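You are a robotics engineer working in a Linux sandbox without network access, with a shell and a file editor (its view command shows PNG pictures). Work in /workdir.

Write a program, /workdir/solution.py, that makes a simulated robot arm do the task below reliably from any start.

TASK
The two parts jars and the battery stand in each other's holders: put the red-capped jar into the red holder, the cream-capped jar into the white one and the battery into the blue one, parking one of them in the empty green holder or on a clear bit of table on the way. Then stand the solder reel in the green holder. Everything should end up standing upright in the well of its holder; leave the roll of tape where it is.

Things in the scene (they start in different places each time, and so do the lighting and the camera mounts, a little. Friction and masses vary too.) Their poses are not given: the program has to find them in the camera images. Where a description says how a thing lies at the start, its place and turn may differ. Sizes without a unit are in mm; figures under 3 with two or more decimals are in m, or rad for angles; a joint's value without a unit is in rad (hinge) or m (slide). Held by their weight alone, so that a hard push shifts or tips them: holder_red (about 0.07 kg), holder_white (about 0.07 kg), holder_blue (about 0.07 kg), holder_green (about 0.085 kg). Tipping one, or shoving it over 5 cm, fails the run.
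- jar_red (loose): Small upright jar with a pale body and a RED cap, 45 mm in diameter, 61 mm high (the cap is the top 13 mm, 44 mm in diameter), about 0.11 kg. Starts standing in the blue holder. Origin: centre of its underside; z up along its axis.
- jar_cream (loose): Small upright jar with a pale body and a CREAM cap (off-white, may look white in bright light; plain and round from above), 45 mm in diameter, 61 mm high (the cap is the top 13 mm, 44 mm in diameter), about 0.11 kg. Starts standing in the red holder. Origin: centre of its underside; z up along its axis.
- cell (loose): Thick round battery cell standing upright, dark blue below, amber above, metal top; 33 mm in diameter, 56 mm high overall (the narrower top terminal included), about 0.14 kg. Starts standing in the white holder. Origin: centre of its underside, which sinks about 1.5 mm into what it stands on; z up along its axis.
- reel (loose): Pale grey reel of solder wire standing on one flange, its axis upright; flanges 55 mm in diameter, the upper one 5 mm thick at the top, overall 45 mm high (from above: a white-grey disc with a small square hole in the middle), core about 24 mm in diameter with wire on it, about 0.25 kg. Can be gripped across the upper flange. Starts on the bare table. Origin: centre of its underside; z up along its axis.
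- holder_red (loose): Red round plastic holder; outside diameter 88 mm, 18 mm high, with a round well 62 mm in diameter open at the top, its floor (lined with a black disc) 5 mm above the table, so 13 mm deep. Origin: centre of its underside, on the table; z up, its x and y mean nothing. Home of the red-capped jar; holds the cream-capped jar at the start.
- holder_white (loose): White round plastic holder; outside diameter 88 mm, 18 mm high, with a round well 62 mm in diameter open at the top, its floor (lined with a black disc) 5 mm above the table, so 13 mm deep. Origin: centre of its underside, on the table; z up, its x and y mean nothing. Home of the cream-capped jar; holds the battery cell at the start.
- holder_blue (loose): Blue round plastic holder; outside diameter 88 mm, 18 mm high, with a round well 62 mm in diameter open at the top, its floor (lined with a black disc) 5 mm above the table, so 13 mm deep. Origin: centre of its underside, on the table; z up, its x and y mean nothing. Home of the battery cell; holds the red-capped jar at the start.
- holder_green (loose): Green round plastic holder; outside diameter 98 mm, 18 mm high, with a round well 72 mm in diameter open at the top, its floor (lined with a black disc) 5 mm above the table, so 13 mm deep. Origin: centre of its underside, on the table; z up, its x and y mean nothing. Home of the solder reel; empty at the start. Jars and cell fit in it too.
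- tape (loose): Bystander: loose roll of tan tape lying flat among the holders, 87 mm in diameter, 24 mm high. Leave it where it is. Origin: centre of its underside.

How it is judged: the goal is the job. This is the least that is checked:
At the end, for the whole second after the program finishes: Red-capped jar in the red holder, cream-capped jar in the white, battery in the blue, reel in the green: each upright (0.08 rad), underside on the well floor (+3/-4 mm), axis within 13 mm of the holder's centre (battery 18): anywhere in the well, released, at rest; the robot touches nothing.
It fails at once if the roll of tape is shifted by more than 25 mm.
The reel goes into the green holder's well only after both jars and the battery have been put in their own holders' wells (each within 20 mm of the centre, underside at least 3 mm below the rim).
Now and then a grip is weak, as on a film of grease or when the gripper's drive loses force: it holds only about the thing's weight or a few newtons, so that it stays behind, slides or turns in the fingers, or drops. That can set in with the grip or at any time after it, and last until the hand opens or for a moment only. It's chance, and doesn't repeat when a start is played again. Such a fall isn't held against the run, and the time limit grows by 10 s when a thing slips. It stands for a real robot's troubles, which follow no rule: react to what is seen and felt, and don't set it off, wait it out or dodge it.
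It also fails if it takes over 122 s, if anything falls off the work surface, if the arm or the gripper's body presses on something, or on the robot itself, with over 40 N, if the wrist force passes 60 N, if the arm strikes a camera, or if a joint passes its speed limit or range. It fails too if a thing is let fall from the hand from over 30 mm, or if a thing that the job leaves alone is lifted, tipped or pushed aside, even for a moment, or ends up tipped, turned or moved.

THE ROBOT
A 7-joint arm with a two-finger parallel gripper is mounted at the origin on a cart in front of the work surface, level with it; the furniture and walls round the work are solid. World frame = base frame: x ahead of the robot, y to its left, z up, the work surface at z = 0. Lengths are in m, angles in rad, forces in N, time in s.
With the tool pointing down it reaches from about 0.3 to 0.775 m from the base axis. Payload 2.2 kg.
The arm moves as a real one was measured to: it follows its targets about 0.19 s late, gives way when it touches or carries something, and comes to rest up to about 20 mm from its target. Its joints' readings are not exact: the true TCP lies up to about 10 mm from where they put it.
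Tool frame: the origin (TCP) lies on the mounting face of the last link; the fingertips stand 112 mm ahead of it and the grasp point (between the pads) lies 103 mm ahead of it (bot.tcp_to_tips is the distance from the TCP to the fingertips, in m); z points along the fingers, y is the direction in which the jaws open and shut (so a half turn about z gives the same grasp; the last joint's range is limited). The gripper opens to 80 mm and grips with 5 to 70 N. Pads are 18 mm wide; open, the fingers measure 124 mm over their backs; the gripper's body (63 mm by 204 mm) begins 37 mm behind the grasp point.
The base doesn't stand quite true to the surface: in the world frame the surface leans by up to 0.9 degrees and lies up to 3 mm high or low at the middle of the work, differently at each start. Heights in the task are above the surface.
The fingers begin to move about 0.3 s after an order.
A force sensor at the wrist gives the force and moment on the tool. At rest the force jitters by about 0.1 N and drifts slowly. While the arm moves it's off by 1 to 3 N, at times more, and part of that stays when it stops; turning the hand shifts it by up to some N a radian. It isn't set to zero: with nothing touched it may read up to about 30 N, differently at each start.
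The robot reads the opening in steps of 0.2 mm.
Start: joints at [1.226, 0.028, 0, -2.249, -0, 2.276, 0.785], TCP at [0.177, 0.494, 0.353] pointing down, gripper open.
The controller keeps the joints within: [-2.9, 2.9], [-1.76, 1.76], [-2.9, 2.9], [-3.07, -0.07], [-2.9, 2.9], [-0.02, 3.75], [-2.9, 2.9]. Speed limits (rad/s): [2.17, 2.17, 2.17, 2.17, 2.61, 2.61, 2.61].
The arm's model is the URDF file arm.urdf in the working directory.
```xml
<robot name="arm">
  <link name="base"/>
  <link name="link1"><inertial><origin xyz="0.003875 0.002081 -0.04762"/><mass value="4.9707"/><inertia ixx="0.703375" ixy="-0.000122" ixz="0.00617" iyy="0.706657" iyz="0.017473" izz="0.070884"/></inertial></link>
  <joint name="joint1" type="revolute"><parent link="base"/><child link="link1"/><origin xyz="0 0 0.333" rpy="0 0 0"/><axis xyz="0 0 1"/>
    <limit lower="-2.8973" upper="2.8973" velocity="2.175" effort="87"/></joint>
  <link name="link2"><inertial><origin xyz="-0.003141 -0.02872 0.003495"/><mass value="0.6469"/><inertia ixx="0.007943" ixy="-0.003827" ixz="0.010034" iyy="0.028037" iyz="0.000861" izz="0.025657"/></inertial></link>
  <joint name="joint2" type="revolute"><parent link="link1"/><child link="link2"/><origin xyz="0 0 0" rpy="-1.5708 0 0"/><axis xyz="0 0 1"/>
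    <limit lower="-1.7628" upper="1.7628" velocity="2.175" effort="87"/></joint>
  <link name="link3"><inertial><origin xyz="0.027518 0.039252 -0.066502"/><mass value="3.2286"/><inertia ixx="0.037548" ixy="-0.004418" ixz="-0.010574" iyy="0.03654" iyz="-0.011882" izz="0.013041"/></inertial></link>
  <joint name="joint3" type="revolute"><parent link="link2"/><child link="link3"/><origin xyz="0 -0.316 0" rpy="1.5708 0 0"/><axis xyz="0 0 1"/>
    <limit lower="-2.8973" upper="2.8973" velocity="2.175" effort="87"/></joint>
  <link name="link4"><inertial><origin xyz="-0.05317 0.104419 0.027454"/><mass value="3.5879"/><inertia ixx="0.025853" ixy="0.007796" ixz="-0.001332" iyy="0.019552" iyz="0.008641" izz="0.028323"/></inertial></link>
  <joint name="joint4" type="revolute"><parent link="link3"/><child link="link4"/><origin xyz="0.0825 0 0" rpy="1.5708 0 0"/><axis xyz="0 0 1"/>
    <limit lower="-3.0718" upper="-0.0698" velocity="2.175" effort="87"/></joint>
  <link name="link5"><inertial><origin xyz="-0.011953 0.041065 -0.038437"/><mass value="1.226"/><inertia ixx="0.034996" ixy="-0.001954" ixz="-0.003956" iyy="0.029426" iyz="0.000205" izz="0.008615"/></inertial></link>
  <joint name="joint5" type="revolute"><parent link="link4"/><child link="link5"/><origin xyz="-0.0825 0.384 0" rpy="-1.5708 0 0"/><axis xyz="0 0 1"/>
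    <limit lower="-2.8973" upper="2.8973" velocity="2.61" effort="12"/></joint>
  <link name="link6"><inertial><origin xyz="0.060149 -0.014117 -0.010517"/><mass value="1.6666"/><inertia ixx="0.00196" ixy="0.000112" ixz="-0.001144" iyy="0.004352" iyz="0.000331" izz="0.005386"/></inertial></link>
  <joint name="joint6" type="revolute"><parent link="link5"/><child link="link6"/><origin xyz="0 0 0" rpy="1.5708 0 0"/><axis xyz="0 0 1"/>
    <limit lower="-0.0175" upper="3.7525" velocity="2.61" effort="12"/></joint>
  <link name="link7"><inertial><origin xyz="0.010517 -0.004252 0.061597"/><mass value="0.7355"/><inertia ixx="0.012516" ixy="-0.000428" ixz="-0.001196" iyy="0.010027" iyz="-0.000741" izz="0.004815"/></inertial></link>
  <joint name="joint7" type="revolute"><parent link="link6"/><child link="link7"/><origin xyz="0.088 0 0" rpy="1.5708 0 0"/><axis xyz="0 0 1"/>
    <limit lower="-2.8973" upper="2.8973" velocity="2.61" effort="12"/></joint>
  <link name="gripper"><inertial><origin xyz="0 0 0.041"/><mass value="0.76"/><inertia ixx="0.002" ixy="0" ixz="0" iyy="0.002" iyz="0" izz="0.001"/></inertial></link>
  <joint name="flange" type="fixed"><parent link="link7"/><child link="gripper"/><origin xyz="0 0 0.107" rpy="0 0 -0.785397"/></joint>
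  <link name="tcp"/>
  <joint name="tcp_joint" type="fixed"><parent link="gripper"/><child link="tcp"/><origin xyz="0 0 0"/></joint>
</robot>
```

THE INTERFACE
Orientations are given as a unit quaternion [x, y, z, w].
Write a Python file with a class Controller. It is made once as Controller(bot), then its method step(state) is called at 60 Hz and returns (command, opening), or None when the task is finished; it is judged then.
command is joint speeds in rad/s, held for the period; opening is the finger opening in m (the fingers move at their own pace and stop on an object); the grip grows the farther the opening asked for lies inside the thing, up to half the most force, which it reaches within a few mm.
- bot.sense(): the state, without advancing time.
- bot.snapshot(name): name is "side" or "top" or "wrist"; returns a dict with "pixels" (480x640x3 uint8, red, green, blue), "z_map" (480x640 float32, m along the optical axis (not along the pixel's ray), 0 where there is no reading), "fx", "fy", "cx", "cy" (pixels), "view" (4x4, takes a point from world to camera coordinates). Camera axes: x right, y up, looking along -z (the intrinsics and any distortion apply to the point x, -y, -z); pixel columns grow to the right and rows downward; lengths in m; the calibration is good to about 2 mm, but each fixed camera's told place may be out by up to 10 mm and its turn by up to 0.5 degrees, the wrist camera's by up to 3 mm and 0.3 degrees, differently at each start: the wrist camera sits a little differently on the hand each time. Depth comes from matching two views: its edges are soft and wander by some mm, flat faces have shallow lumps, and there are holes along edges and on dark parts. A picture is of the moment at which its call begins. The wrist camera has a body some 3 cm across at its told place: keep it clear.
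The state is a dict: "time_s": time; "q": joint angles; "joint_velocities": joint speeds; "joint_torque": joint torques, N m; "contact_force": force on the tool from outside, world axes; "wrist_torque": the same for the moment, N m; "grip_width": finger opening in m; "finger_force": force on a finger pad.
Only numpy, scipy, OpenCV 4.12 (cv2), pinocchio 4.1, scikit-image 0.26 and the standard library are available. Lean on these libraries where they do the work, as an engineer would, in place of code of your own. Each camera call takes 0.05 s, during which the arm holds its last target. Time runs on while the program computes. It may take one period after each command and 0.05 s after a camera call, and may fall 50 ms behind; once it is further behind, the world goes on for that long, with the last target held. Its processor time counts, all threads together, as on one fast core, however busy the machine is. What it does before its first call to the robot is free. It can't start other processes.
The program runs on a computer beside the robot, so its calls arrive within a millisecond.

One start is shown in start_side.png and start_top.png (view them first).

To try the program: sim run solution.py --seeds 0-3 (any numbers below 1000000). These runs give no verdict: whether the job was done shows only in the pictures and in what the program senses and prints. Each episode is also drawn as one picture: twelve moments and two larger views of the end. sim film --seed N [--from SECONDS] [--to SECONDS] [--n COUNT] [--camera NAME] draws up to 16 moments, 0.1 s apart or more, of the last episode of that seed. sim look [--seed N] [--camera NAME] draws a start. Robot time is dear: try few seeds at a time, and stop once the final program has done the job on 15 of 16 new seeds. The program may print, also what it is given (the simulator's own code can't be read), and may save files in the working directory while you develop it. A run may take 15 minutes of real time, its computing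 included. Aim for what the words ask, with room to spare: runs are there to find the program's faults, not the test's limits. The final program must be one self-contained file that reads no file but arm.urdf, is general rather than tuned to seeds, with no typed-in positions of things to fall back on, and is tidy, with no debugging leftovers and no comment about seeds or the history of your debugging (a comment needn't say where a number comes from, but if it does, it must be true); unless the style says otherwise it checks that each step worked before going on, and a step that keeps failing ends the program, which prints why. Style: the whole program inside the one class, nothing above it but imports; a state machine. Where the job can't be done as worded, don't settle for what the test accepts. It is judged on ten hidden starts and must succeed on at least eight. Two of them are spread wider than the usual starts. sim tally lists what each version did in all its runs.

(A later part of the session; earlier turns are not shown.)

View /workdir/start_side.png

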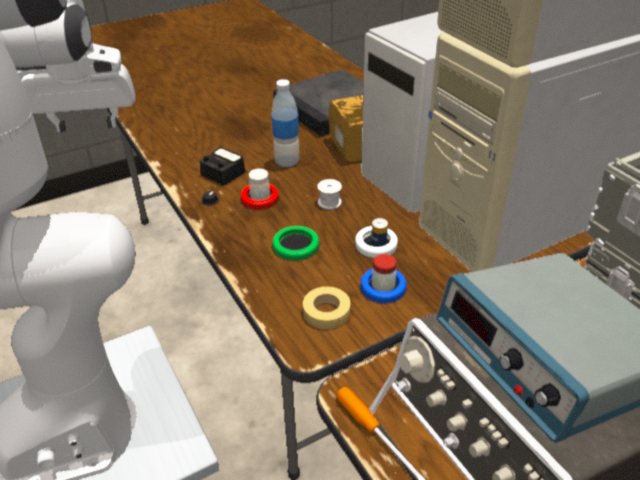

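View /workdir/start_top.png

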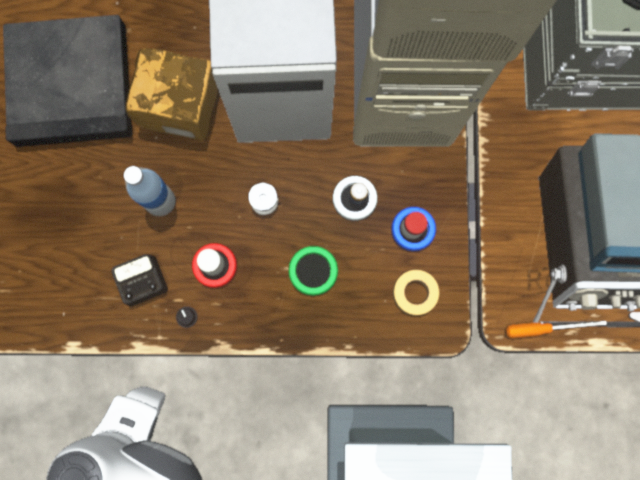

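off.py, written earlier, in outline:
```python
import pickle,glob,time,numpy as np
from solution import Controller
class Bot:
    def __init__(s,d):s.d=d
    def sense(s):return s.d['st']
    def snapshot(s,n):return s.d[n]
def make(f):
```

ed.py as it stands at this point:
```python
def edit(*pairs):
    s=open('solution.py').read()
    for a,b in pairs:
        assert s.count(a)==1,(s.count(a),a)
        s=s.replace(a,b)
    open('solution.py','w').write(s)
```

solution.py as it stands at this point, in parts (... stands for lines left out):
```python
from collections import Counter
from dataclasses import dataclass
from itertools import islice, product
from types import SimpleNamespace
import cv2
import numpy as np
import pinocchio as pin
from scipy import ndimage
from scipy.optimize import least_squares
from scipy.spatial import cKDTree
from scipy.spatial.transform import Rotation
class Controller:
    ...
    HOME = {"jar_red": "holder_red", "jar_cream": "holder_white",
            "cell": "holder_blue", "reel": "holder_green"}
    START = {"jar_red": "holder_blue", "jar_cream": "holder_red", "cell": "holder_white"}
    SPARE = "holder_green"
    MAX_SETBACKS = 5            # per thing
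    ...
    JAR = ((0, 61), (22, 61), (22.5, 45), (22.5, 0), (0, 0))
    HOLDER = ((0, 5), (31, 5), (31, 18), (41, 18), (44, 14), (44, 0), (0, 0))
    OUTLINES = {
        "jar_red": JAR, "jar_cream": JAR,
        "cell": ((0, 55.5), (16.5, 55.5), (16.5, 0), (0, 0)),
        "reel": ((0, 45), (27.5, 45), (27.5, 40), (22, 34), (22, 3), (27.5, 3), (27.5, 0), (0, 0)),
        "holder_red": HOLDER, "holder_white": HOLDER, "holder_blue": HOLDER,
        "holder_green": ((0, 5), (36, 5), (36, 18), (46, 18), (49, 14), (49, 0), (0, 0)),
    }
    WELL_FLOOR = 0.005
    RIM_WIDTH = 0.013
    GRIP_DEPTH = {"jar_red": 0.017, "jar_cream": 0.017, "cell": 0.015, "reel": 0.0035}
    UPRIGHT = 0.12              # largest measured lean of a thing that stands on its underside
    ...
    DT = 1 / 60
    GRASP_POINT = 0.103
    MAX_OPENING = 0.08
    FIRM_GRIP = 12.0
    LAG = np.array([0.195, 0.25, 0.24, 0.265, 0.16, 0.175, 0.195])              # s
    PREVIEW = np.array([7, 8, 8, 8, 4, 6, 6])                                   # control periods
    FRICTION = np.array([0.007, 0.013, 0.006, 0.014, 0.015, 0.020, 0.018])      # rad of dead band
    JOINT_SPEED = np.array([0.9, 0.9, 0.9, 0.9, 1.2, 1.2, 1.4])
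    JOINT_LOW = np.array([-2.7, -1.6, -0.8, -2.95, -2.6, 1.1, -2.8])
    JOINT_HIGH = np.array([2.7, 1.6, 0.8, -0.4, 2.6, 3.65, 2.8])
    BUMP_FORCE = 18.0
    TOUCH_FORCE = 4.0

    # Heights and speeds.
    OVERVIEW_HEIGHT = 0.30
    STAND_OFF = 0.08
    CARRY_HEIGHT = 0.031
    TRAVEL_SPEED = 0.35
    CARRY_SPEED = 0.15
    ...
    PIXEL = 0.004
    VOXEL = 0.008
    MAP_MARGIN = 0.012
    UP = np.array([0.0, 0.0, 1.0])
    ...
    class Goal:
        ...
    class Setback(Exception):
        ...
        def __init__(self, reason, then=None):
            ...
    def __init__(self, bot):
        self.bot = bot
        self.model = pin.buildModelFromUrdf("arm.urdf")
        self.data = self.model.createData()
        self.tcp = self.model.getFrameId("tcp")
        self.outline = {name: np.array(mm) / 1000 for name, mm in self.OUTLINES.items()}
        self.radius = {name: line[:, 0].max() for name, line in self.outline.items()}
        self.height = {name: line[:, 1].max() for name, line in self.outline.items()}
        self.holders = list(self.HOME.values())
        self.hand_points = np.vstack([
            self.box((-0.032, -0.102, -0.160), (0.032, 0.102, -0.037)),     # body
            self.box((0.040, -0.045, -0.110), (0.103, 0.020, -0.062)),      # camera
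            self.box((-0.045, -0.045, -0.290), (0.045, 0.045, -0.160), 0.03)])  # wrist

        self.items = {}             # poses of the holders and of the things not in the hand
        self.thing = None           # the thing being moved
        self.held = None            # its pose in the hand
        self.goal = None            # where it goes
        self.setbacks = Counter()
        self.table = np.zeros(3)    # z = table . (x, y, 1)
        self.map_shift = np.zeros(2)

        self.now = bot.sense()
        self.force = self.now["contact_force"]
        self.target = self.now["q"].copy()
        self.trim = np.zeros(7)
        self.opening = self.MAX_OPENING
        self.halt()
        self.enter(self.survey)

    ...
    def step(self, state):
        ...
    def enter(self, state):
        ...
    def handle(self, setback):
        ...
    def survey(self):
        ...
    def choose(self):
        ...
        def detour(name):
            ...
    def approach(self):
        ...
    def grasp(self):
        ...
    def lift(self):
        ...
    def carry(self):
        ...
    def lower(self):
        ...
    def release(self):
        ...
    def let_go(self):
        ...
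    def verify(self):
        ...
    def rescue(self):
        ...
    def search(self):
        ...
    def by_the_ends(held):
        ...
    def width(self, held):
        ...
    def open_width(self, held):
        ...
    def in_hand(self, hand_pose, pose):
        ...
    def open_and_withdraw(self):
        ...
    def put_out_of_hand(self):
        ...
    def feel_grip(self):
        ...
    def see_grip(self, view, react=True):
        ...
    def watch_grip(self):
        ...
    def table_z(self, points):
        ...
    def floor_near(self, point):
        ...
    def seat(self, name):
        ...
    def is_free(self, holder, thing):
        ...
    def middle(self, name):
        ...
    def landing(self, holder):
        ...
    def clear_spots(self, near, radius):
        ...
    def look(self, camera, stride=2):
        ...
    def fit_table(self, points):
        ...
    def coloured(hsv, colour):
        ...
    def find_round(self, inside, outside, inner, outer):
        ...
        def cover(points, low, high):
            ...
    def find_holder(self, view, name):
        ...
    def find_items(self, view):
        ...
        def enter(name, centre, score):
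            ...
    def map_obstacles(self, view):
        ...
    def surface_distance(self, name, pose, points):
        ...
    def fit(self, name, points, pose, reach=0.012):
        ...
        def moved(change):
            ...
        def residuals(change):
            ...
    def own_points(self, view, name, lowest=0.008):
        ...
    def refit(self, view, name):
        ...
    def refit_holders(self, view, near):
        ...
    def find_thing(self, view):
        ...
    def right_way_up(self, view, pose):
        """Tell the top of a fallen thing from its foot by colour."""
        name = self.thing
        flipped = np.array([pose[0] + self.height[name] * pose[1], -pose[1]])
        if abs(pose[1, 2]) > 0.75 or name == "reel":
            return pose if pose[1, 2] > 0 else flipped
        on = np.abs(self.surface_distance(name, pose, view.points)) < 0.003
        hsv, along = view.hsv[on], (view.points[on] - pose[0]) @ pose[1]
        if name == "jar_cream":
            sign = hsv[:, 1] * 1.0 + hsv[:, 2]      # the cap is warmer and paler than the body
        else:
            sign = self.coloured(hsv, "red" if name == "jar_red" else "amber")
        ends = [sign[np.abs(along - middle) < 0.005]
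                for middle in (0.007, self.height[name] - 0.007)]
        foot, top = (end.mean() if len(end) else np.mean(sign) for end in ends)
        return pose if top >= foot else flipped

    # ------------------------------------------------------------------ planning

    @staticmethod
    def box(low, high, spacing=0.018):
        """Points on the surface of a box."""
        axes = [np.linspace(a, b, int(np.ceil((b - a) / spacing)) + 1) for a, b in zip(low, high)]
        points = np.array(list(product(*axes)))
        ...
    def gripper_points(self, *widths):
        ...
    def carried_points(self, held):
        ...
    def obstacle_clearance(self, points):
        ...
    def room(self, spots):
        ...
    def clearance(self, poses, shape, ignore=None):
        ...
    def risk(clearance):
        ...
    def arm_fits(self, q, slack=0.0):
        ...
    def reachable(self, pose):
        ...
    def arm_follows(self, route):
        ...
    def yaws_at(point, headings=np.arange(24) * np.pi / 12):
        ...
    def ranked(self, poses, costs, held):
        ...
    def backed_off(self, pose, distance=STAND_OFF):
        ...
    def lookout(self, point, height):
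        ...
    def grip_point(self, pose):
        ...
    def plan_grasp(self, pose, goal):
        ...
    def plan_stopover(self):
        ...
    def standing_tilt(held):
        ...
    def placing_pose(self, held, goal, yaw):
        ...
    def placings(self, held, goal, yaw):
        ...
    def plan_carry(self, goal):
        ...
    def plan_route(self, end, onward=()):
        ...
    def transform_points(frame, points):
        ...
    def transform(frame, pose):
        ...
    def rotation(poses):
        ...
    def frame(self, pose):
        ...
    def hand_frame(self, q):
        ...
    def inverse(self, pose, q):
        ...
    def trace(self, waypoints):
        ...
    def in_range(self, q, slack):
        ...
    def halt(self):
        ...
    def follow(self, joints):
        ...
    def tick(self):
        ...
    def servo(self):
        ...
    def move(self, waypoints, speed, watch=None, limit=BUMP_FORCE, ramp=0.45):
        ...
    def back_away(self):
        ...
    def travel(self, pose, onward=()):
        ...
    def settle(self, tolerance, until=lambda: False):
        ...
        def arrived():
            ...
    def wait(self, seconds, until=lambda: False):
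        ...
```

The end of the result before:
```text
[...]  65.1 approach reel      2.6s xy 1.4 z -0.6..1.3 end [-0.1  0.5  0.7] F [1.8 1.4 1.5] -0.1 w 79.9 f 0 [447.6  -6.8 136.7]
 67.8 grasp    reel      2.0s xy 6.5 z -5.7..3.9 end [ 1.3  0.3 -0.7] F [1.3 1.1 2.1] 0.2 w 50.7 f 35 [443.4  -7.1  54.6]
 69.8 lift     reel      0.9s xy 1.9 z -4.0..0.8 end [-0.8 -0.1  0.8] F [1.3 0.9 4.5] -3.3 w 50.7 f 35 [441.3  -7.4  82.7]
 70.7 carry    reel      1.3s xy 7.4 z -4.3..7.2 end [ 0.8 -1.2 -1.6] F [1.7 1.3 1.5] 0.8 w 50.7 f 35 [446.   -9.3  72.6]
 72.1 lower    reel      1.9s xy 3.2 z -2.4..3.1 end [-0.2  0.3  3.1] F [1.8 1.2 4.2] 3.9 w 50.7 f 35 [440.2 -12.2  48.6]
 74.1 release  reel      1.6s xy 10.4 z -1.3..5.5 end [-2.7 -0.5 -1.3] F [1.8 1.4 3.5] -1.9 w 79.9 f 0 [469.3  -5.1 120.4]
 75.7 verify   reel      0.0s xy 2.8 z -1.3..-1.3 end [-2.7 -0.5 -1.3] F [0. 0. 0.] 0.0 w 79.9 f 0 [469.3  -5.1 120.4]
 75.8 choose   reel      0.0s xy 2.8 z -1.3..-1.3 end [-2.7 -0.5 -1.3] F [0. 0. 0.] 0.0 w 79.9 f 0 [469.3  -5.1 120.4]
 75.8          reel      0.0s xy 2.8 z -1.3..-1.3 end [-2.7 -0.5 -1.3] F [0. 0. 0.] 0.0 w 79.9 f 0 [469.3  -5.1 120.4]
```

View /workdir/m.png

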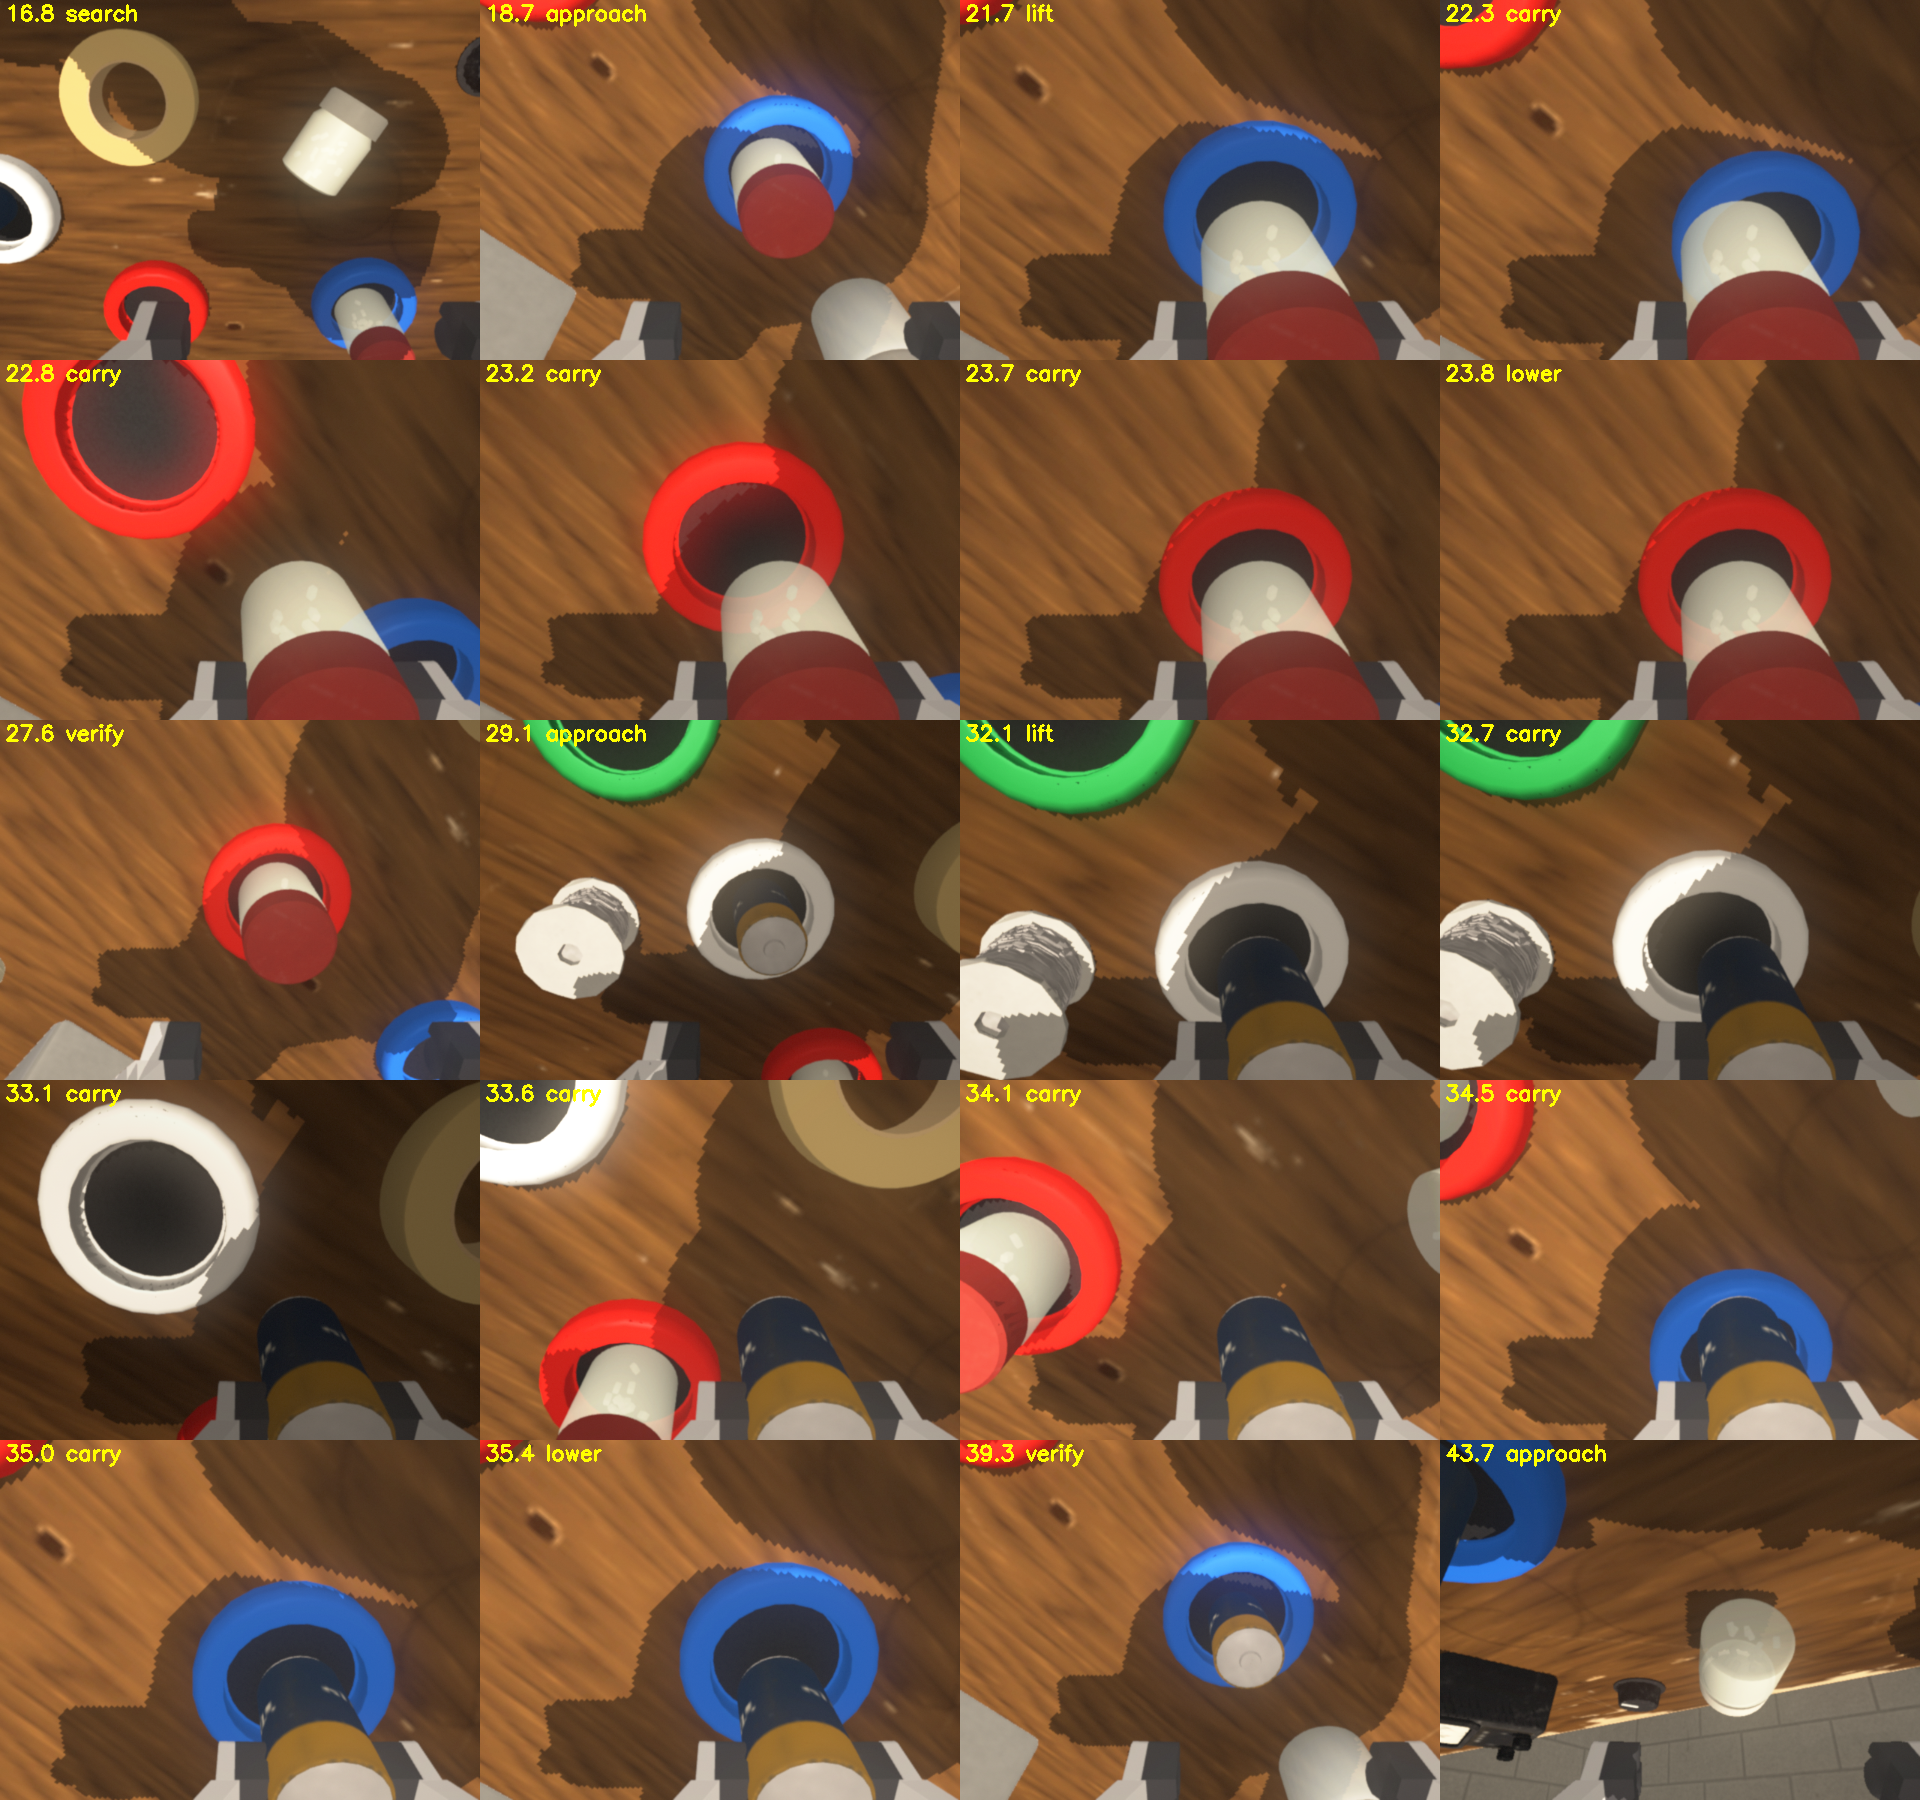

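```bash
cd /workdir; cat > off4.py <<'E'
from off import *
import cv2
np.set_printoptions(precision=1,linewidth=220)
c,b=make('d/start_130770.pkl');c.table=np.zeros(3);c.thing='jar_cream'
S=[]
for tag in ('71547','28453'):
  S+=[(tag,*s) for f in sorted(glob.glob(f'd/shot_{tag}_*')) for s in pickle.load(open(f,'rb'))]
S+=[('4',*s) for s in pickle.load(open('d/run_130770.pkl','rb'))[1]]
for tag,t,s,n,d,items,held,thing in S:
    if thing!='jar_cream' or s not in('search','approach','verify'):continue
    b.d['wrist']=d;v=c.look('wrist');c.items=items
    if s=='search':c.map_shift[:]=0;c.obstacle_distance[:]=1;c.items[thing]=np.array([[.426,.375,.022],[.851,-.523,.049]])
    c.refit(v,thing);P=c.items[thing]
    o=v.points-P[0];z=o@P[1];r=np.linalg.norm(o-np.outer(z,P[1]),axis=1);on=abs(r-.0225)<.004
    rgb=cv2.cvtColor(v.hsv[None],cv2.COLOR_HSV2RGB)[0].astype(float)
    print(tag,round(t,1),s)
    for nm,x in (('r',r*1e3),('H',v.hsv[:,0]),('S',v.hsv[:,1]),('V',v.hsv[:,2])):
        print('  ',nm,' '.join('%5.1f'%np.mean(x[m]) if (m:=on&(abs(z-k/1e3)<.001)).sum()>3 else '    -' for k in range(2,61,2)))
E
python off4.py
```

```text
71547 4.9 approach
   r  24.5  23.3  23.1  23.1  23.3  23.8  22.8  22.6  22.7  22.5  22.6  22.6  22.7  22.7  22.7  22.7  22.7  22.8  22.8  22.7  22.3  22.2  22.3  22.4  22.4  22.3  22.1  22.0  21.8  20.3
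   H   5.7  10.7  15.3  15.4  15.3  12.9  18.1  18.6  18.8  18.9  19.6  19.6  19.6  19.9  19.6  20.2  20.3  20.2  20.7  21.0  21.1  19.8  17.0  16.1  15.4  15.4  15.9  16.0  16.6  17.1
   S 112.3  84.1  62.9  66.6  75.2  92.1  56.7  51.0  51.1  50.5  49.2  49.6  49.3  49.4  49.8  48.5  48.6  48.7  47.9  47.3  46.3  49.2  55.4  58.2  59.2  58.6  58.2  57.4  56.4  54.6
   V  87.9 120.9 163.6 175.2 176.4 177.6 182.0 185.0 187.6 190.0 190.5 192.4 195.6 196.4 199.8 200.3 203.5 205.4 207.4 208.4 210.3 199.1 173.2 162.9 159.2 158.5 158.3 159.9 168.4 184.5
71547 16.8 search
   r  22.3  22.5  22.6  22.7  22.7  22.6  21.7  21.0  21.9  22.8  22.9  22.8  22.7  22.7  22.7  22.7  22.6  22.6  22.6  22.5  22.5  22.3  22.4  22.2  22.2  22.3  22.3  22.2  21.2     -
   H  18.7  18.8  18.7  18.9  18.9  18.8  21.3  24.4  24.5  24.4  24.7  24.7  24.9  24.6  24.9  24.9  24.8  24.8  25.0  24.7  24.7  24.7  24.6  24.6  24.6  24.5  24.6  24.5  23.6     -
   S  53.1  53.2  53.3  53.2  53.5  53.6  48.0  34.2  33.3  33.3  32.8  32.6  31.8  31.9  31.4  30.0  30.9  32.3  31.0  31.8  32.8  32.8  32.7  32.8  33.2  33.2  33.6  33.5  42.6     -
   V 169.8 170.7 171.5 172.9 173.8 174.4 203.7 236.6 238.0 237.6 238.7 238.0 238.0 238.1 238.6 240.2 240.6 239.4 240.2 239.1 237.7 237.6 238.2 237.9 238.2 238.1 237.2 238.4 220.6     -
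71547 43.7 approach
   r     -     -     -     -  22.2  22.2  22.2  22.0  22.1  22.3  22.4  22.6  22.5  22.5  22.4  22.5  22.4  22.5  22.5  22.6  22.5  22.6  22.6  22.6  22.6  22.6  22.9  23.1  22.8  20.9
   H     -     -     -     -  22.5  22.0  21.5  19.6  20.2  22.6  23.8  24.8  24.6  24.3  24.7  24.2  24.6  24.5  24.2  24.5  24.4  24.4  24.4  24.4  24.3  24.3  23.4  22.1  21.3  21.1
   S     -     -     -     -  28.6  32.5  37.7  48.1  49.9  41.7  38.1  31.4  31.6  33.6  32.1  34.0  31.9  33.4  33.5  32.5  33.0  33.8  33.7  33.5  33.4  34.5  42.2  51.8  59.1  57.5
   V     -     -     -     - 246.7 241.6 234.3 203.4 199.1 219.4 225.9 235.4 232.6 228.4 232.1 226.8 234.0 229.5 230.0 231.0 228.4 227.6 228.9 227.2 226.8 226.6 210.8 190.4 179.7 167.9
71547 55.9 verify
   r  23.9  22.5  21.9  22.1  22.0  22.2  22.1  22.0  21.9  22.2  22.4  22.7  22.7  22.7  22.7  22.7  22.7  22.6  22.6  22.5  22.5  22.5  22.5  22.4  22.4  22.4  22.4  22.5  22.3  20.5
   H  18.2  18.5  18.6  18.4  18.7  18.7  18.7  19.7  20.2  19.9  20.9  21.6  21.7  21.2  21.4  21.6  21.2  21.5  21.5  21.8  22.0  22.2  22.2  22.1  22.1  22.4  22.4  22.4  22.8  23.4
   S  62.0  57.4  56.1  55.9  56.0  56.1  55.6  52.4  51.0  52.7  50.1  49.8  49.6  49.7  49.7  49.2  49.5  48.6  48.5  48.0  48.5  48.2  47.3  47.4  47.2  46.7  46.7  45.9  45.4  44.4
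   V  91.2 121.6 136.9 137.6 134.5 138.8 163.6 200.1 193.7 165.9 130.7 123.6 116.1 114.8 115.2 114.3 116.8 115.4 118.2 117.5 118.3 119.0 119.4 122.8 123.3 124.1 127.3 130.7 161.3 211.1
28453 5.2 approach
   r  24.2  22.8  22.5  22.6  22.5  22.5  22.5  22.5  22.5  22.5  22.6  22.6  22.7  22.8  22.8  22.8  22.8  22.8  22.7  22.6  22.2  22.0  22.2  22.3  22.3  22.3  22.2  22.1  21.9  20.2
   H  10.5  22.6  25.2  26.1  25.9  25.4  26.3  26.6  27.3  26.1  26.3  26.5  26.4  26.4  27.2  26.9  26.4  26.7  26.6  26.2  26.0  24.1  21.6  19.6  19.5  19.5  19.4  19.6  19.5  20.1
   S  57.7  36.2  32.4  31.7  31.7  31.8  31.5  31.2  30.1  30.9  31.3  31.1  31.4  31.4  30.9  31.1  31.1  30.9  30.2  30.2  30.8  33.9  37.0  40.9  41.1  40.9  41.1  40.4  40.9  40.3
   V  69.4 131.5 151.2 156.0 158.0 160.3 162.2 163.4 165.5 167.1 169.1 170.1 172.6 174.3 176.1 179.1 182.2 183.9 188.3 187.9 187.3 180.7 170.4 166.0 165.5 165.5 165.0 165.3 169.2 184.9
28453 15.0 verify
   r  24.0  22.5  22.6  22.6  22.6  22.7  22.7  22.6  22.7  22.6  22.7  22.7  22.6  22.7  22.8  22.8  22.8  22.8  22.7  22.5  22.0  21.9  22.2  22.3  22.3  22.3  22.1  22.1  21.8  20.3
   H  38.8  31.9  31.2  30.3  30.4  29.8  30.0  30.4  30.9  30.3  30.1  30.2  30.2  30.2  30.2  29.5  29.2  29.7  29.8  28.5  28.2  25.9  22.8  21.3  21.3  21.1  21.4  21.3  21.2  21.4
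   S  29.7  28.9  28.8  28.8  29.0  28.9  29.6  29.1  28.4  28.3  28.2  28.6  28.6  28.8  29.0  28.8  28.7  28.7  28.3  28.2  28.9  31.6  36.1  38.7  38.7  38.9  38.4  38.4  38.8  37.9
   V  67.3 132.4 150.4 160.9 162.3 165.0 167.4 168.8 171.1 172.5 174.5 176.8 179.1 181.5 184.3 186.9 190.7 191.2 193.3 193.3 192.5 184.9 175.7 171.8 171.5 171.5 171.1 171.5 177.5 193.6
28453 61.4 approach
   r  24.1  22.5  22.6  22.5  22.5  22.4  22.4  22.5  22.4  22.6  22.6  22.6  22.7  22.8  22.8  22.9  22.9  22.9  22.8  22.6  22.1  21.9  22.1  22.2  22.2  22.2  22.1  22.1  21.9  20.3
   H  43.0  31.8  31.1  30.8  31.2  31.0  31.1  30.6  30.6  30.5  30.3  29.9  30.3  31.1  30.5  29.7  29.3  30.0  30.1  29.6  29.7  26.2  21.9  21.3  21.2  21.2  21.1  21.1  21.1  20.7
   S  33.3  29.0  29.8  30.4  30.5  29.3  29.2  28.9  29.0  29.5  29.2  29.1  29.5  28.3  27.9  28.6  29.2  29.0  28.7  29.0  29.2  32.4  37.4  38.8  38.8  38.3  38.7  38.7  39.0  39.3
   V  60.9 128.7 144.2 149.3 151.2 153.5 155.0 157.1 159.0 160.9 162.0 165.4 168.0 170.5 172.8 174.7 175.5 176.9 178.0 181.4 182.6 179.0 168.6 166.3 166.0 165.9 165.8 166.2 169.0 178.4
28453 70.3 verify
   r  24.2  22.5  22.5  22.6  22.6  22.7  22.6  22.7  22.6  22.6  22.6  22.7  22.7  22.7  22.8  22.8  22.8  22.9  22.9  22.6  22.1  22.0  22.2  22.3  22.3  22.2  22.1  22.0  21.8  20.3
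   H  23.9  28.4  28.1  28.6  29.0  28.8  28.9  29.1  28.5  28.5  28.5  28.2  28.6  29.7  29.2  28.4  29.0  28.9  29.3  29.5  29.3  26.8  22.4  20.8  20.6  20.8  20.8  20.7  20.7  20.5
   S  26.3  28.1  30.1  29.7  29.6  29.0  28.5  28.2  28.6  28.8  29.1  29.1  29.2  27.7  27.2  28.6  29.4  29.1  29.0  28.5  29.0  30.8  35.9  38.4  38.4  38.6  38.6  38.6  38.9  39.5
   V  65.1 128.3 141.8 147.7 149.9 151.2 153.1 154.8 156.9 158.7 160.5 163.0 165.9 167.7 170.1 172.4 173.3 174.9 175.7 178.0 181.7 179.2 168.9 164.3 163.7 163.4 163.4 163.5 166.5 175.2
4 28.3 approach
   r  24.2  23.0  23.0  23.1  23.1  22.9  22.6  22.6  22.7  22.6  22.7  22.8  22.8  22.7  22.7  22.8  22.8  22.8  22.8  22.7  22.2  22.1  22.2  22.3  22.3  22.2  22.2  22.1  22.0  20.4
   H   6.4  15.1  18.1  18.0  19.3  21.0  22.1  22.4  22.8  23.1  23.2  23.2  23.6  23.6  23.8  23.7  23.9  23.7  23.9  23.9  23.7  21.3  18.5  18.1  18.3  18.3  18.3  18.1  18.4  18.9
   S  86.0  62.0  54.1  67.9  63.8  48.9  40.9  41.0  40.4  39.8  40.0  40.0  39.5  39.0  39.3  39.7  39.2  39.2  38.7  38.5  39.2  43.2  48.4  49.2  49.0  48.6  48.5  48.8  49.1  48.7
   V  73.6 106.3 122.2 136.1 142.1 138.2 141.1 143.6 146.2 148.4 152.3 153.9 156.6 159.7 161.9 165.7 168.4 171.0 174.5 175.6 174.8 161.5 145.1 142.0 141.6 141.8 142.0 143.9 159.7 202.3
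4 38.5 verify
   r  23.6  22.6  22.4  22.5  22.4  22.5  22.5  22.5  22.6  22.6  22.6  22.7  22.7  22.7  22.7  22.7  22.7  22.8  22.7  22.6  22.2  22.0  22.3  22.4  22.4  22.3  22.3  22.2  21.9  20.4
   H  18.9  24.4  25.1  25.2  26.0  25.6  25.4  25.7  25.8  25.8  25.4  26.0  25.6  25.5  25.4  25.6  25.7  25.5  25.4  25.4  25.1  23.0  20.4  19.3  19.3  19.4  19.3  19.3  19.3  19.2
   S  32.1  35.3  35.7  35.2  34.1  35.2  36.1  35.9  35.6  35.9  36.2  36.0  36.1  35.9  36.4  36.5  36.4  36.9  36.5  36.6  36.7  40.0  44.7  45.8  46.5  46.4  46.4  46.3  47.0  47.8
   V  70.6 112.4 127.9 130.3 133.2 135.9 137.7 141.1 143.1 145.6 148.4 150.2 152.6 155.7 158.0 160.4 162.2 165.7 169.8 171.7 171.7 157.4 142.3 138.7 138.0 138.2 137.6 137.6 155.4 196.0
```

```bash
cd /workdir; python - <<'E'
from ed import edit
s=open('solution.py').read()
def between(a,b):
    i=s.index(a);return s[i:s.index(b,i)]
edit((between("        on = np.abs(self.surface_distance(name, pose, view.points))","    # ------------------------------------------------------------------ planning"),
'''        distance = self.surface_distance(name, pose, view.points)
        on = np.abs(distance) < 0.003
        hsv, along = view.hsv[on], (view.points[on] - pose[0]) @ pose[1]

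        def top_less_foot(values, from_end, span):
            ends = [values[np.abs(along - at) < span / 2]
                    for at in (self.height[name] - from_end, from_end)]
            top, foot = (end.mean() if len(end) else np.median(values) for end in ends)
            return top - foot

        if name == "jar_cream":     # the cap is warmer in colour than the body, with a neck below
            warmth = hsv[:, 1] - 3.0 * hsv[:, 0]
            evidence = (top_less_foot(warmth, 0.007, 0.008) / 25
                        - top_less_foot(distance[on], 0.0155, 0.004) / 0.001)
        else:
            colour = self.coloured(hsv, "red" if name == "jar_red" else "amber")
            evidence = top_less_foot(colour.astype(float), 0.007, 0.008)
        return pose if evidence >= 0 else flipped

'''),
('from its foot by colour."""','from its foot."""'),
("[0.9, 0.9, 0.9, 0.9, 1.2, 1.2, 1.4]","[0.9, 0.9, 0.6, 0.9, 0.7, 0.7, 1.4]"),
("        self.goal = None            # where it goes\n","""        self.gripped = None         # the same when the fingers closed
        self.closed_width = 0.0
        self.rescued = False        # whether this grip is already being rescued
        self.grip_pose = None       # the hand pose in which it is to be gripped
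        self.goal = None            # where it goes
        self.next_look = 0.0
"""),
("        self.map_shift = np.zeros(2)\n","""        self.map_shift = np.zeros(2)    # from the top camera's frame to the arm's
        self.map_corner = self.obstacle_distance = self.bare_distance = None
        self.mount = None           # the wrist camera's frame in the hand's
        self.overview = None        # a hand pose that overlooks the work
"""))
E
cat > off5.py <<'E'
from off import *
c,b=make('d/start_130770.pkl');c.table=np.zeros(3);c.obstacle_distance[:]=1
for tag in ('71547','28453'):
 for f in sorted(glob.glob(f'd/shot_{tag}_*')):
  for t,s,n,d,items,held,thing in pickle.load(open(f,'rb')):
    if n!='wrist' or held is not None or not thing or (s!='search' and abs(items[thing][1,2])>.5) or thing=='reel':continue
    b.d['wrist']=d;v=c.look('wrist');c.items=items;c.thing=thing
    if s=='search' and thing=='jar_cream':items[thing]=np.array([[.426,.375,.022],[.851,-.523,.049]])
    elif s=='search':c.find_thing(v)
    c.refit(v,thing);P=items[thing];F=np.array([P[0]+c.height[thing]*P[1],-P[1]])
    print(tag,round(t,1),s,thing,P[1],c.right_way_up(v,P)[1],c.right_way_up(v,F)[1])
E
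python off5.py; cat solution.py | sed -n 1,420p; awk 'length>100' solution.py
```

```text
71547 16.8 search jar_cream [ 0.8509 -0.523   0.0493] [-0.8509  0.523  -0.0493] [-0.8509  0.523  -0.0493]
71547 43.7 approach jar_cream [ 0.8532 -0.5202  0.0387] [-0.8532  0.5202 -0.0387] [-0.8532  0.5202 -0.0387]
28453 33.9 search cell [ 0.3221 -0.9467 -0.0031] [ 0.3221 -0.9467 -0.0031] [ 0.3221 -0.9467 -0.0031]
28453 36.3 approach cell [ 0.3181 -0.948   0.0001] [ 0.3181 -0.948   0.0001] [ 0.3181 -0.948   0.0001]
28453 46.4 verify cell [-0.7611 -0.6485 -0.0152] [-0.7611 -0.6485 -0.0152] [-0.7611 -0.6485 -0.0152]
28453 48.8 approach cell [-0.7644 -0.6446 -0.0156] [-0.7644 -0.6446 -0.0156] [-0.7644 -0.6446 -0.0156]
from collections import Counter
from dataclasses import dataclass
from itertools import islice, product
from types import SimpleNamespace

import cv2
import numpy as np
import pinocchio as pin
from scipy import ndimage
from scipy.optimize import least_squares
from scipy.spatial import cKDTree
from scipy.spatial.transform import Rotation


class Controller:
    """Sorts two jars and a battery into their holders, then stands the reel in the green one.

    A state machine. Each state is a generator that yields once per control period and returns
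    the next state:

        survey -> choose -> approach -> grasp -> lift -> carry -> lower -> release -> verify
                    ^                                                                   |
                    +-------------------------------------------------------------------+

    A check that fails raises a Setback naming the state to go on in: rescue (the grip is giving
    way: set the thing down), let_go, or search (find the thing again).

    An item's pose is a 2x3 array: the centre of its underside and its axis. A hand pose is
    (x, y, z, yaw, tilt) of the grasp point: yaw is the heading of the side the wrist camera is
    on, and a positive tilt leans the hand towards that side.
    """

    # The job.
    HOME = {"jar_red": "holder_red", "jar_cream": "holder_white",
            "cell": "holder_blue", "reel": "holder_green"}
    START = {"jar_red": "holder_blue", "jar_cream": "holder_red", "cell": "holder_white"}
    SPARE = "holder_green"
    MAX_SETBACKS = 5            # per thing

    # Shapes, as outlines (radius, height) in mm that run from the top of the axis to its foot.
    JAR = ((0, 61), (22, 61), (22.5, 45), (22.5, 0), (0, 0))
    HOLDER = ((0, 5), (31, 5), (31, 18), (41, 18), (44, 14), (44, 0), (0, 0))
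    OUTLINES = {
        "jar_red": JAR, "jar_cream": JAR,
        "cell": ((0, 55.5), (16.5, 55.5), (16.5, 0), (0, 0)),
        "reel": ((0, 45), (27.5, 45), (27.5, 40), (22, 34), (22, 3), (27.5, 3), (27.5, 0), (0, 0)),
        "holder_red": HOLDER, "holder_white": HOLDER, "holder_blue": HOLDER,
        "holder_green": ((0, 5), (36, 5), (36, 18), (46, 18), (49, 14), (49, 0), (0, 0)),
    }
    WELL_FLOOR = 0.005
    RIM_WIDTH = 0.013
    GRIP_DEPTH = {"jar_red": 0.017, "jar_cream": 0.017, "cell": 0.015, "reel": 0.0035}
    UPRIGHT = 0.12              # largest measured lean of a thing that stands on its underside

    # The arm.
    DT = 1 / 60
    GRASP_POINT = 0.103
    MAX_OPENING = 0.08
    FIRM_GRIP = 12.0
    LAG = np.array([0.195, 0.25, 0.24, 0.265, 0.16, 0.175, 0.195])              # s
    PREVIEW = np.array([7, 8, 8, 8, 4, 6, 6])                                   # control periods
    FRICTION = np.array([0.007, 0.013, 0.006, 0.014, 0.015, 0.020, 0.018])      # rad of dead band
    JOINT_SPEED = np.array([0.9, 0.9, 0.6, 0.9, 0.7, 0.7, 1.4])
    JOINT_LOW = np.array([-2.7, -1.6, -0.8, -2.95, -2.6, 1.1, -2.8])
    JOINT_HIGH = np.array([2.7, 1.6, 0.8, -0.4, 2.6, 3.65, 2.8])
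    BUMP_FORCE = 18.0
    TOUCH_FORCE = 4.0

    # Heights and speeds.
    OVERVIEW_HEIGHT = 0.30
    STAND_OFF = 0.08
    CARRY_HEIGHT = 0.031
    TRAVEL_SPEED = 0.35
    CARRY_SPEED = 0.15

    # The maps.
    PIXEL = 0.004
    VOXEL = 0.008
    MAP_MARGIN = 0.012
    UP = np.array([0.0, 0.0, 1.0])

    @dataclass
    class Goal:
        """Where a thing is to go: into a holder or on the table, standing or else lying."""
        point: np.ndarray
        holder: str | None = None
        heading: float | None = None    # which way it points, if it is to lie

    class Setback(Exception):
        """A step did not work. With no state to go on in, it ends the program."""

        def __init__(self, reason, then=None):
            super().__init__(reason)
            self.then = then

    def __init__(self, bot):
        self.bot = bot
        self.model = pin.buildModelFromUrdf("arm.urdf")
        self.data = self.model.createData()
        self.tcp = self.model.getFrameId("tcp")
        self.outline = {name: np.array(mm) / 1000 for name, mm in self.OUTLINES.items()}
        self.radius = {name: line[:, 0].max() for name, line in self.outline.items()}
        self.height = {name: line[:, 1].max() for name, line in self.outline.items()}
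        self.holders = list(self.HOME.values())
        self.hand_points = np.vstack([
            self.box((-0.032, -0.102, -0.160), (0.032, 0.102, -0.037)),     # body
            self.box((0.040, -0.045, -0.110), (0.103, 0.020, -0.062)),      # camera
            self.box((-0.045, -0.045, -0.290), (0.045, 0.045, -0.160), 0.03)])  # wrist

        self.items = {}             # poses of the holders and of the things not in the hand
        self.thing = None           # the thing being moved
        self.held = None            # its pose in the hand
        self.gripped = None         # the same when the fingers closed
        self.closed_width = 0.0
        self.rescued = False        # whether this grip is already being rescued
        self.grip_pose = None       # the hand pose in which it is to be gripped
        self.goal = None            # where it goes
        self.next_look = 0.0
        self.setbacks = Counter()
        self.table = np.zeros(3)    # z = table . (x, y, 1)
        self.map_shift = np.zeros(2)    # from the top camera's frame to the arm's
        self.map_corner = self.obstacle_distance = self.bare_distance = None
        self.mount = None           # the wrist camera's frame in the hand's
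        self.overview = None        # a hand pose that overlooks the work

        self.now = bot.sense()
        self.force = self.now["contact_force"]
        self.target = self.now["q"].copy()
        self.trim = np.zeros(7)
        self.opening = self.MAX_OPENING
        self.halt()
        self.enter(self.survey)

    # ------------------------------------------------------------------ state machine

    def step(self, state):
        self.now = state
        self.force = self.force + 0.3 * (state["contact_force"] - self.force)
        while self.activity is not None:
            try:
                next(self.activity)
                return self.servo(), self.opening
            except StopIteration as finished:
                self.enter(finished.value)
            except self.Setback as setback:
                self.handle(setback)
        return None

    def enter(self, state):
        self.state = state
        self.activity = state() if state else None

    def handle(self, setback):
        self.halt()
        self.setbacks[self.thing] += 1
        print(f"{self.now['time_s']:.1f} s, {self.state.__name__} ({self.thing}): {setback}")
        if setback.then is None or self.setbacks[self.thing] > self.MAX_SETBACKS:
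            print(f"Giving up: {setback}")
            self.enter(None)
        else:
            self.enter(setback.then)

    def survey(self):
        """Find everything from the top camera, then tie that view to the arm's own frame."""
        view = self.look("top")
        self.find_items(view)
        self.map_obstacles(view)
        self.mount = (np.linalg.inv(self.hand_frame(self.now["q"]))
                      @ np.linalg.inv(self.bot.snapshot("wrist")["view"]))
        middle = np.mean([pose[0] for pose in self.items.values()], axis=0)
        self.overview = self.lookout(middle, self.OVERVIEW_HEIGHT)
        yield from self.travel(self.overview)

        view = self.look("wrist")
        shifts = []
        for name in self.holders:
            centre, score = self.find_holder(view, name)
            shift = centre[:2] - self.items[name][0, :2]
            if score > 0.45 and np.linalg.norm(shift) < 0.05:
                shifts.append(shift)
        if not shifts:
            raise self.Setback("the wrist camera sees none of the holders")
        self.table, self.map_shift = view.table, np.mean(shifts, axis=0)
        for pose in self.items.values():
            pose[0, :2] += self.map_shift
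            pose[0, 2] += self.table_z(pose[0])
        for name in self.items:
            self.refit(view, name)
        return self.choose

    def choose(self):
        """Decide which thing goes where next; the reel waits until the others are home."""
        yield
        seats = {name: self.seat(name) for name in self.HOME}
        astray = [name for name in self.HOME if seats[name] != self.HOME[name]]
        if not astray:
            print(f"Done after {self.now['time_s']:.1f} s: everything stands in its holder.")
            return None
        astray = [name for name in astray if name != "reel"] or ["reel"]
        ready = [name for name in astray if self.is_free(self.HOME[name], name)]
        if ready:
            self.thing = min(ready, key=lambda name: name != self.thing)
            self.goal = self.landing(self.HOME[self.thing])
            return self.approach

        # Park one. A jar stands more steadily than the battery, so it makes the extra trip.
        def detour(name):
            stops = [self.items[item][0] for item in (name, self.SPARE, self.HOME[name])]
            legs = np.linalg.norm(np.diff(stops, axis=0), axis=1)
            return legs[0] + legs[1] - np.linalg.norm(stops[2] - stops[0]) + (name == "cell")

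        self.thing = min((name for name in astray if seats[name] != self.SPARE), key=detour)
        if self.is_free(self.SPARE, self.thing):
            self.goal = self.landing(self.SPARE)
        else:
            self.goal = self.plan_stopover()
        return self.approach

    def approach(self):
        """Bring the open hand to a stand-off from the thing and measure it from close by."""
        for _ in range(4):
            before = self.items[self.thing].copy()
            self.grip_pose = self.plan_grasp(before, self.goal)
            if self.grip_pose is None:
                self.goal = self.plan_stopover()
                self.grip_pose = self.plan_grasp(before, self.goal)
            self.gripped = self.in_hand(self.grip_pose, before)
            self.opening = self.open_width(self.gripped)
            yield from self.travel(self.backed_off(self.grip_pose), [self.grip_pose])
            view = self.look("wrist")
            if not self.refit(view, self.thing):
                raise self.Setback("it is not where it was", self.search)
            self.refit_holders(view, self.items[self.thing][0])
            moved = self.grip_point(self.items[self.thing]) - self.grip_point(before)
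            turned = np.linalg.norm(self.items[self.thing][1] - before[1])
            if np.linalg.norm(moved) < 0.012 and turned < 0.15:
                self.grip_pose[:3] += moved
                return self.grasp
        raise self.Setback("it does not keep still", self.search)

    def grasp(self):
        """Close on the thing and check the width and the force of the grip."""
        yield from self.move([self.backed_off(self.grip_pose, 0.05), self.grip_pose], 0.11,
                             limit=10.0)
        yield from self.settle(0.002)
        width = self.width(self.gripped)
        self.opening = width - 0.017
        yield from self.wait(1.3, lambda: self.now["finger_force"] > 2 * self.FIRM_GRIP)
        yield from self.wait(0.1)
        self.closed_width = self.now["grip_width"]
        if abs(self.closed_width - width) > 0.007:
            raise self.Setback("the fingers did not close on it", self.let_go)
        if self.now["finger_force"] < self.FIRM_GRIP:
            raise self.Setback("the grip is weak", self.let_go)
        hand = self.hand_frame(self.now["q"])
        self.held = self.transform(np.linalg.inv(hand), self.items.pop(self.thing))
        self.gripped, self.rescued = self.held.copy(), False
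        return self.lift

    def lift(self):
        """Raise the thing just above the rims and check that it came along."""
        pose = self.pose.copy()
        underside = self.carried_points(self.held) @ self.rotation(pose)[2] + pose[2]
        pose[2] += max(self.floor_near(pose) + self.CARRY_HEIGHT - underside.min(), 0.01)
        yield from self.move([pose], 0.08, watch=self.feel_grip)
        yield from self.settle(0.003)
        self.see_grip(self.look("wrist"))
        return self.carry

    def carry(self):
        """Take the thing to above its goal, watching it all the way."""
        route = self.plan_carry(self.goal)
        if route is None:
            raise self.Setback("there is no way to its goal", self.rescue)
        self.next_look = self.now["time_s"] + 0.5
        yield from self.move(route, self.CARRY_SPEED, watch=self.watch_grip, ramp=0.6)
        yield from self.settle(0.003)
        return self.lower

    def lower(self):
        """Line the thing up with the well, seen in one picture, and lower it until it stands."""
        view = self.look("wrist")
        self.see_grip(view, react=False)
        if self.goal.holder:
            self.refit(view, self.goal.holder)
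            self.goal = self.landing(self.goal.holder)
        else:
            self.goal.point[2] = view.table @ (*self.goal.point[:2], 1)
        down = self.placing_pose(self.held, self.goal, self.pose[3])
        if abs(down[4] - self.pose[4]) > 0.15:
            raise self.Setback("it has turned in the fingers", self.carry)
        above = down.copy()
        above[2] = max(self.pose[2], down[2] + (0.02 if self.goal.holder else 0.005))
        yield from self.move([above], 0.05, watch=self.feel_grip, ramp=0.2)
        yield from self.settle(0.002)

        rest = self.force[2]
        touched = lambda: self.feel_grip() or self.force[2] - rest > self.TOUCH_FORCE
        way = [down + (0, 0, height, 0, 0) for height in (0.004, -0.003)]
        if (yield from self.move(way, (0.04, 0.012), watch=touched, ramp=0.3)):
            yield from self.wait(0.2, touched)
        self.halt()
        if self.pose[2] - down[2] > 0.007:
            yield from self.move([above], 0.05, watch=self.feel_grip)
            raise self.Setback("it touched too early", self.lower)
        return self.release

    def release(self):
        """Leave the thing where it has been set down."""
        yield from self.open_and_withdraw()
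        return self.verify

    def let_go(self):
        """Give up a bad grip, to try afresh."""
        yield from self.open_and_withdraw()
        return self.choose

    def verify(self):
        """See how the thing stands now; choose sends it on again if that is not at home."""
        yield
        view = self.look("wrist")
        if not self.refit(view, self.thing):
            raise self.Setback("it is not where it was left", self.search)
        self.refit_holders(view, self.items[self.thing][0])
        if self.goal.holder and self.seat(self.thing) != self.goal.holder:
            raise self.Setback(f"it does not stand in {self.goal.holder}", self.choose)
        return self.choose

    def rescue(self):
        """The grip is giving way: make for the nearest place where the thing can stand."""
        yield
        where, axis = self.transform(self.frame(self.pose), self.held)
        self.rescued = True
        distance = lambda goal: np.linalg.norm(goal.point[:2] - where[:2])
        spots = self.clear_spots(where, self.radius[self.thing] + 0.012)[:8]
        goals = [self.landing(name) for name in self.holders if self.is_free(name, self.thing)]
        goals = sorted(goals + spots, key=lambda goal: distance(goal)
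                       - 0.05 * (goal.holder == self.HOME[self.thing]))
        if axis[2] < 0.5:
            goals += [self.Goal(spot.point, heading=np.arctan2(axis[1], axis[0])) for spot in spots]
        for goal in goals:
            self.goal = goal
            route = self.plan_carry(goal)
            if route is not None:
                there = distance(goal) < 0.012 and np.abs(route[-1] - self.pose)[3:].max() < 0.1
                return self.lower if there else self.carry
        raise self.Setback("there is nowhere to set it down")

    def search(self):
        """Look for a thing that was dropped or has moved, from near by and then from afar."""
        self.put_out_of_hand()
        last = self.items[self.thing][0]
        yield from self.move([self.pose + (0, 0, max(0.14 - self.pose[2], 0.01), 0, 0)], 0.15)
        self.opening = self.MAX_OPENING
        for point, height in ((last, 0.18), (last, self.OVERVIEW_HEIGHT),
                              (self.overview + (0, 0.12, 0, 0, 0), self.OVERVIEW_HEIGHT),
                              (self.overview - (0, 0.12, 0, 0, 0), self.OVERVIEW_HEIGHT)):
            yield from self.travel(self.lookout(point, height))
            view = self.look("wrist")
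            if self.find_thing(view):
                self.refit_holders(view, self.items[self.thing][0])
                return self.choose
        raise self.Setback("it is nowhere to be seen")

    # ------------------------------------------------------------------ the grip

    @staticmethod
    def by_the_ends(held):
        """Whether the pads are on the thing's two ends rather than on its side."""
        return abs(held[1, 1]) > 0.7

    def width(self, held):
        return self.height[self.thing] if self.by_the_ends(held) else 2 * self.radius[self.thing]

    def open_width(self, held):
        return min(self.width(held) + 0.028, self.MAX_OPENING)

    def in_hand(self, hand_pose, pose):
        return self.transform(np.linalg.inv(self.frame(hand_pose)), pose)

    def open_and_withdraw(self):
        self.put_out_of_hand()
        self.opening = self.open_width(self.gripped)
        is_open = lambda: self.now["grip_width"] > self.opening - 0.008
        yield from self.wait(1.5, is_open)
        if not is_open():
            raise self.Setback("the hand does not open", self.state)
        yield from self.move([self.backed_off(self.pose)], 0.15)
        yield from self.settle(0.004)

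    def put_out_of_hand(self):
        if self.held is not None:
            self.items[self.thing] = self.transform(self.hand_frame(self.now["q"]), self.held)
            self.held = None

    def feel_grip(self):
        if self.now["grip_width"] < self.closed_width - 0.006:
            raise self.Setback("it left the fingers", self.search)

    def see_grip(self, view, react=True):
        """Measure the thing in the hand. Each grip is rescued once at most."""
        self.feel_grip()
        if self.by_the_ends(self.held):
            return
        points = self.transform_points(np.linalg.inv(view.hand), view.points[view.above > 0.026])
        points = points[np.abs(points[:, 1]) < 0.75 * self.radius[self.thing]]
        for turn, slide in product((0, 0.5, -0.5, 1.0, -1.0), (0, 0.015)):
            guess = Rotation.from_euler("y", turn).apply(self.held)
            guess[0] -= slide * guess[1]
            pose, share = self.fit(self.thing, points, guess, reach=0.016)
            if share > 0.8:
                break
        else:
            if react and not self.rescued:
                raise self.Setback("it can't be made out in the hand", self.rescue)
            return
        # With its top out of view the fit is free to creep upwards, but things only slide down.
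        slid = self.gripped[0] @ self.gripped[1] - pose[0] @ pose[1]
        pose[0] += min(slid, 0) * pose[1]
        self.held = pose
        costs = (np.linalg.norm(poses[:, :2] - point[:2], axis=1) + 0.1 * np.abs(poses[:, 3] - np.pi)
```

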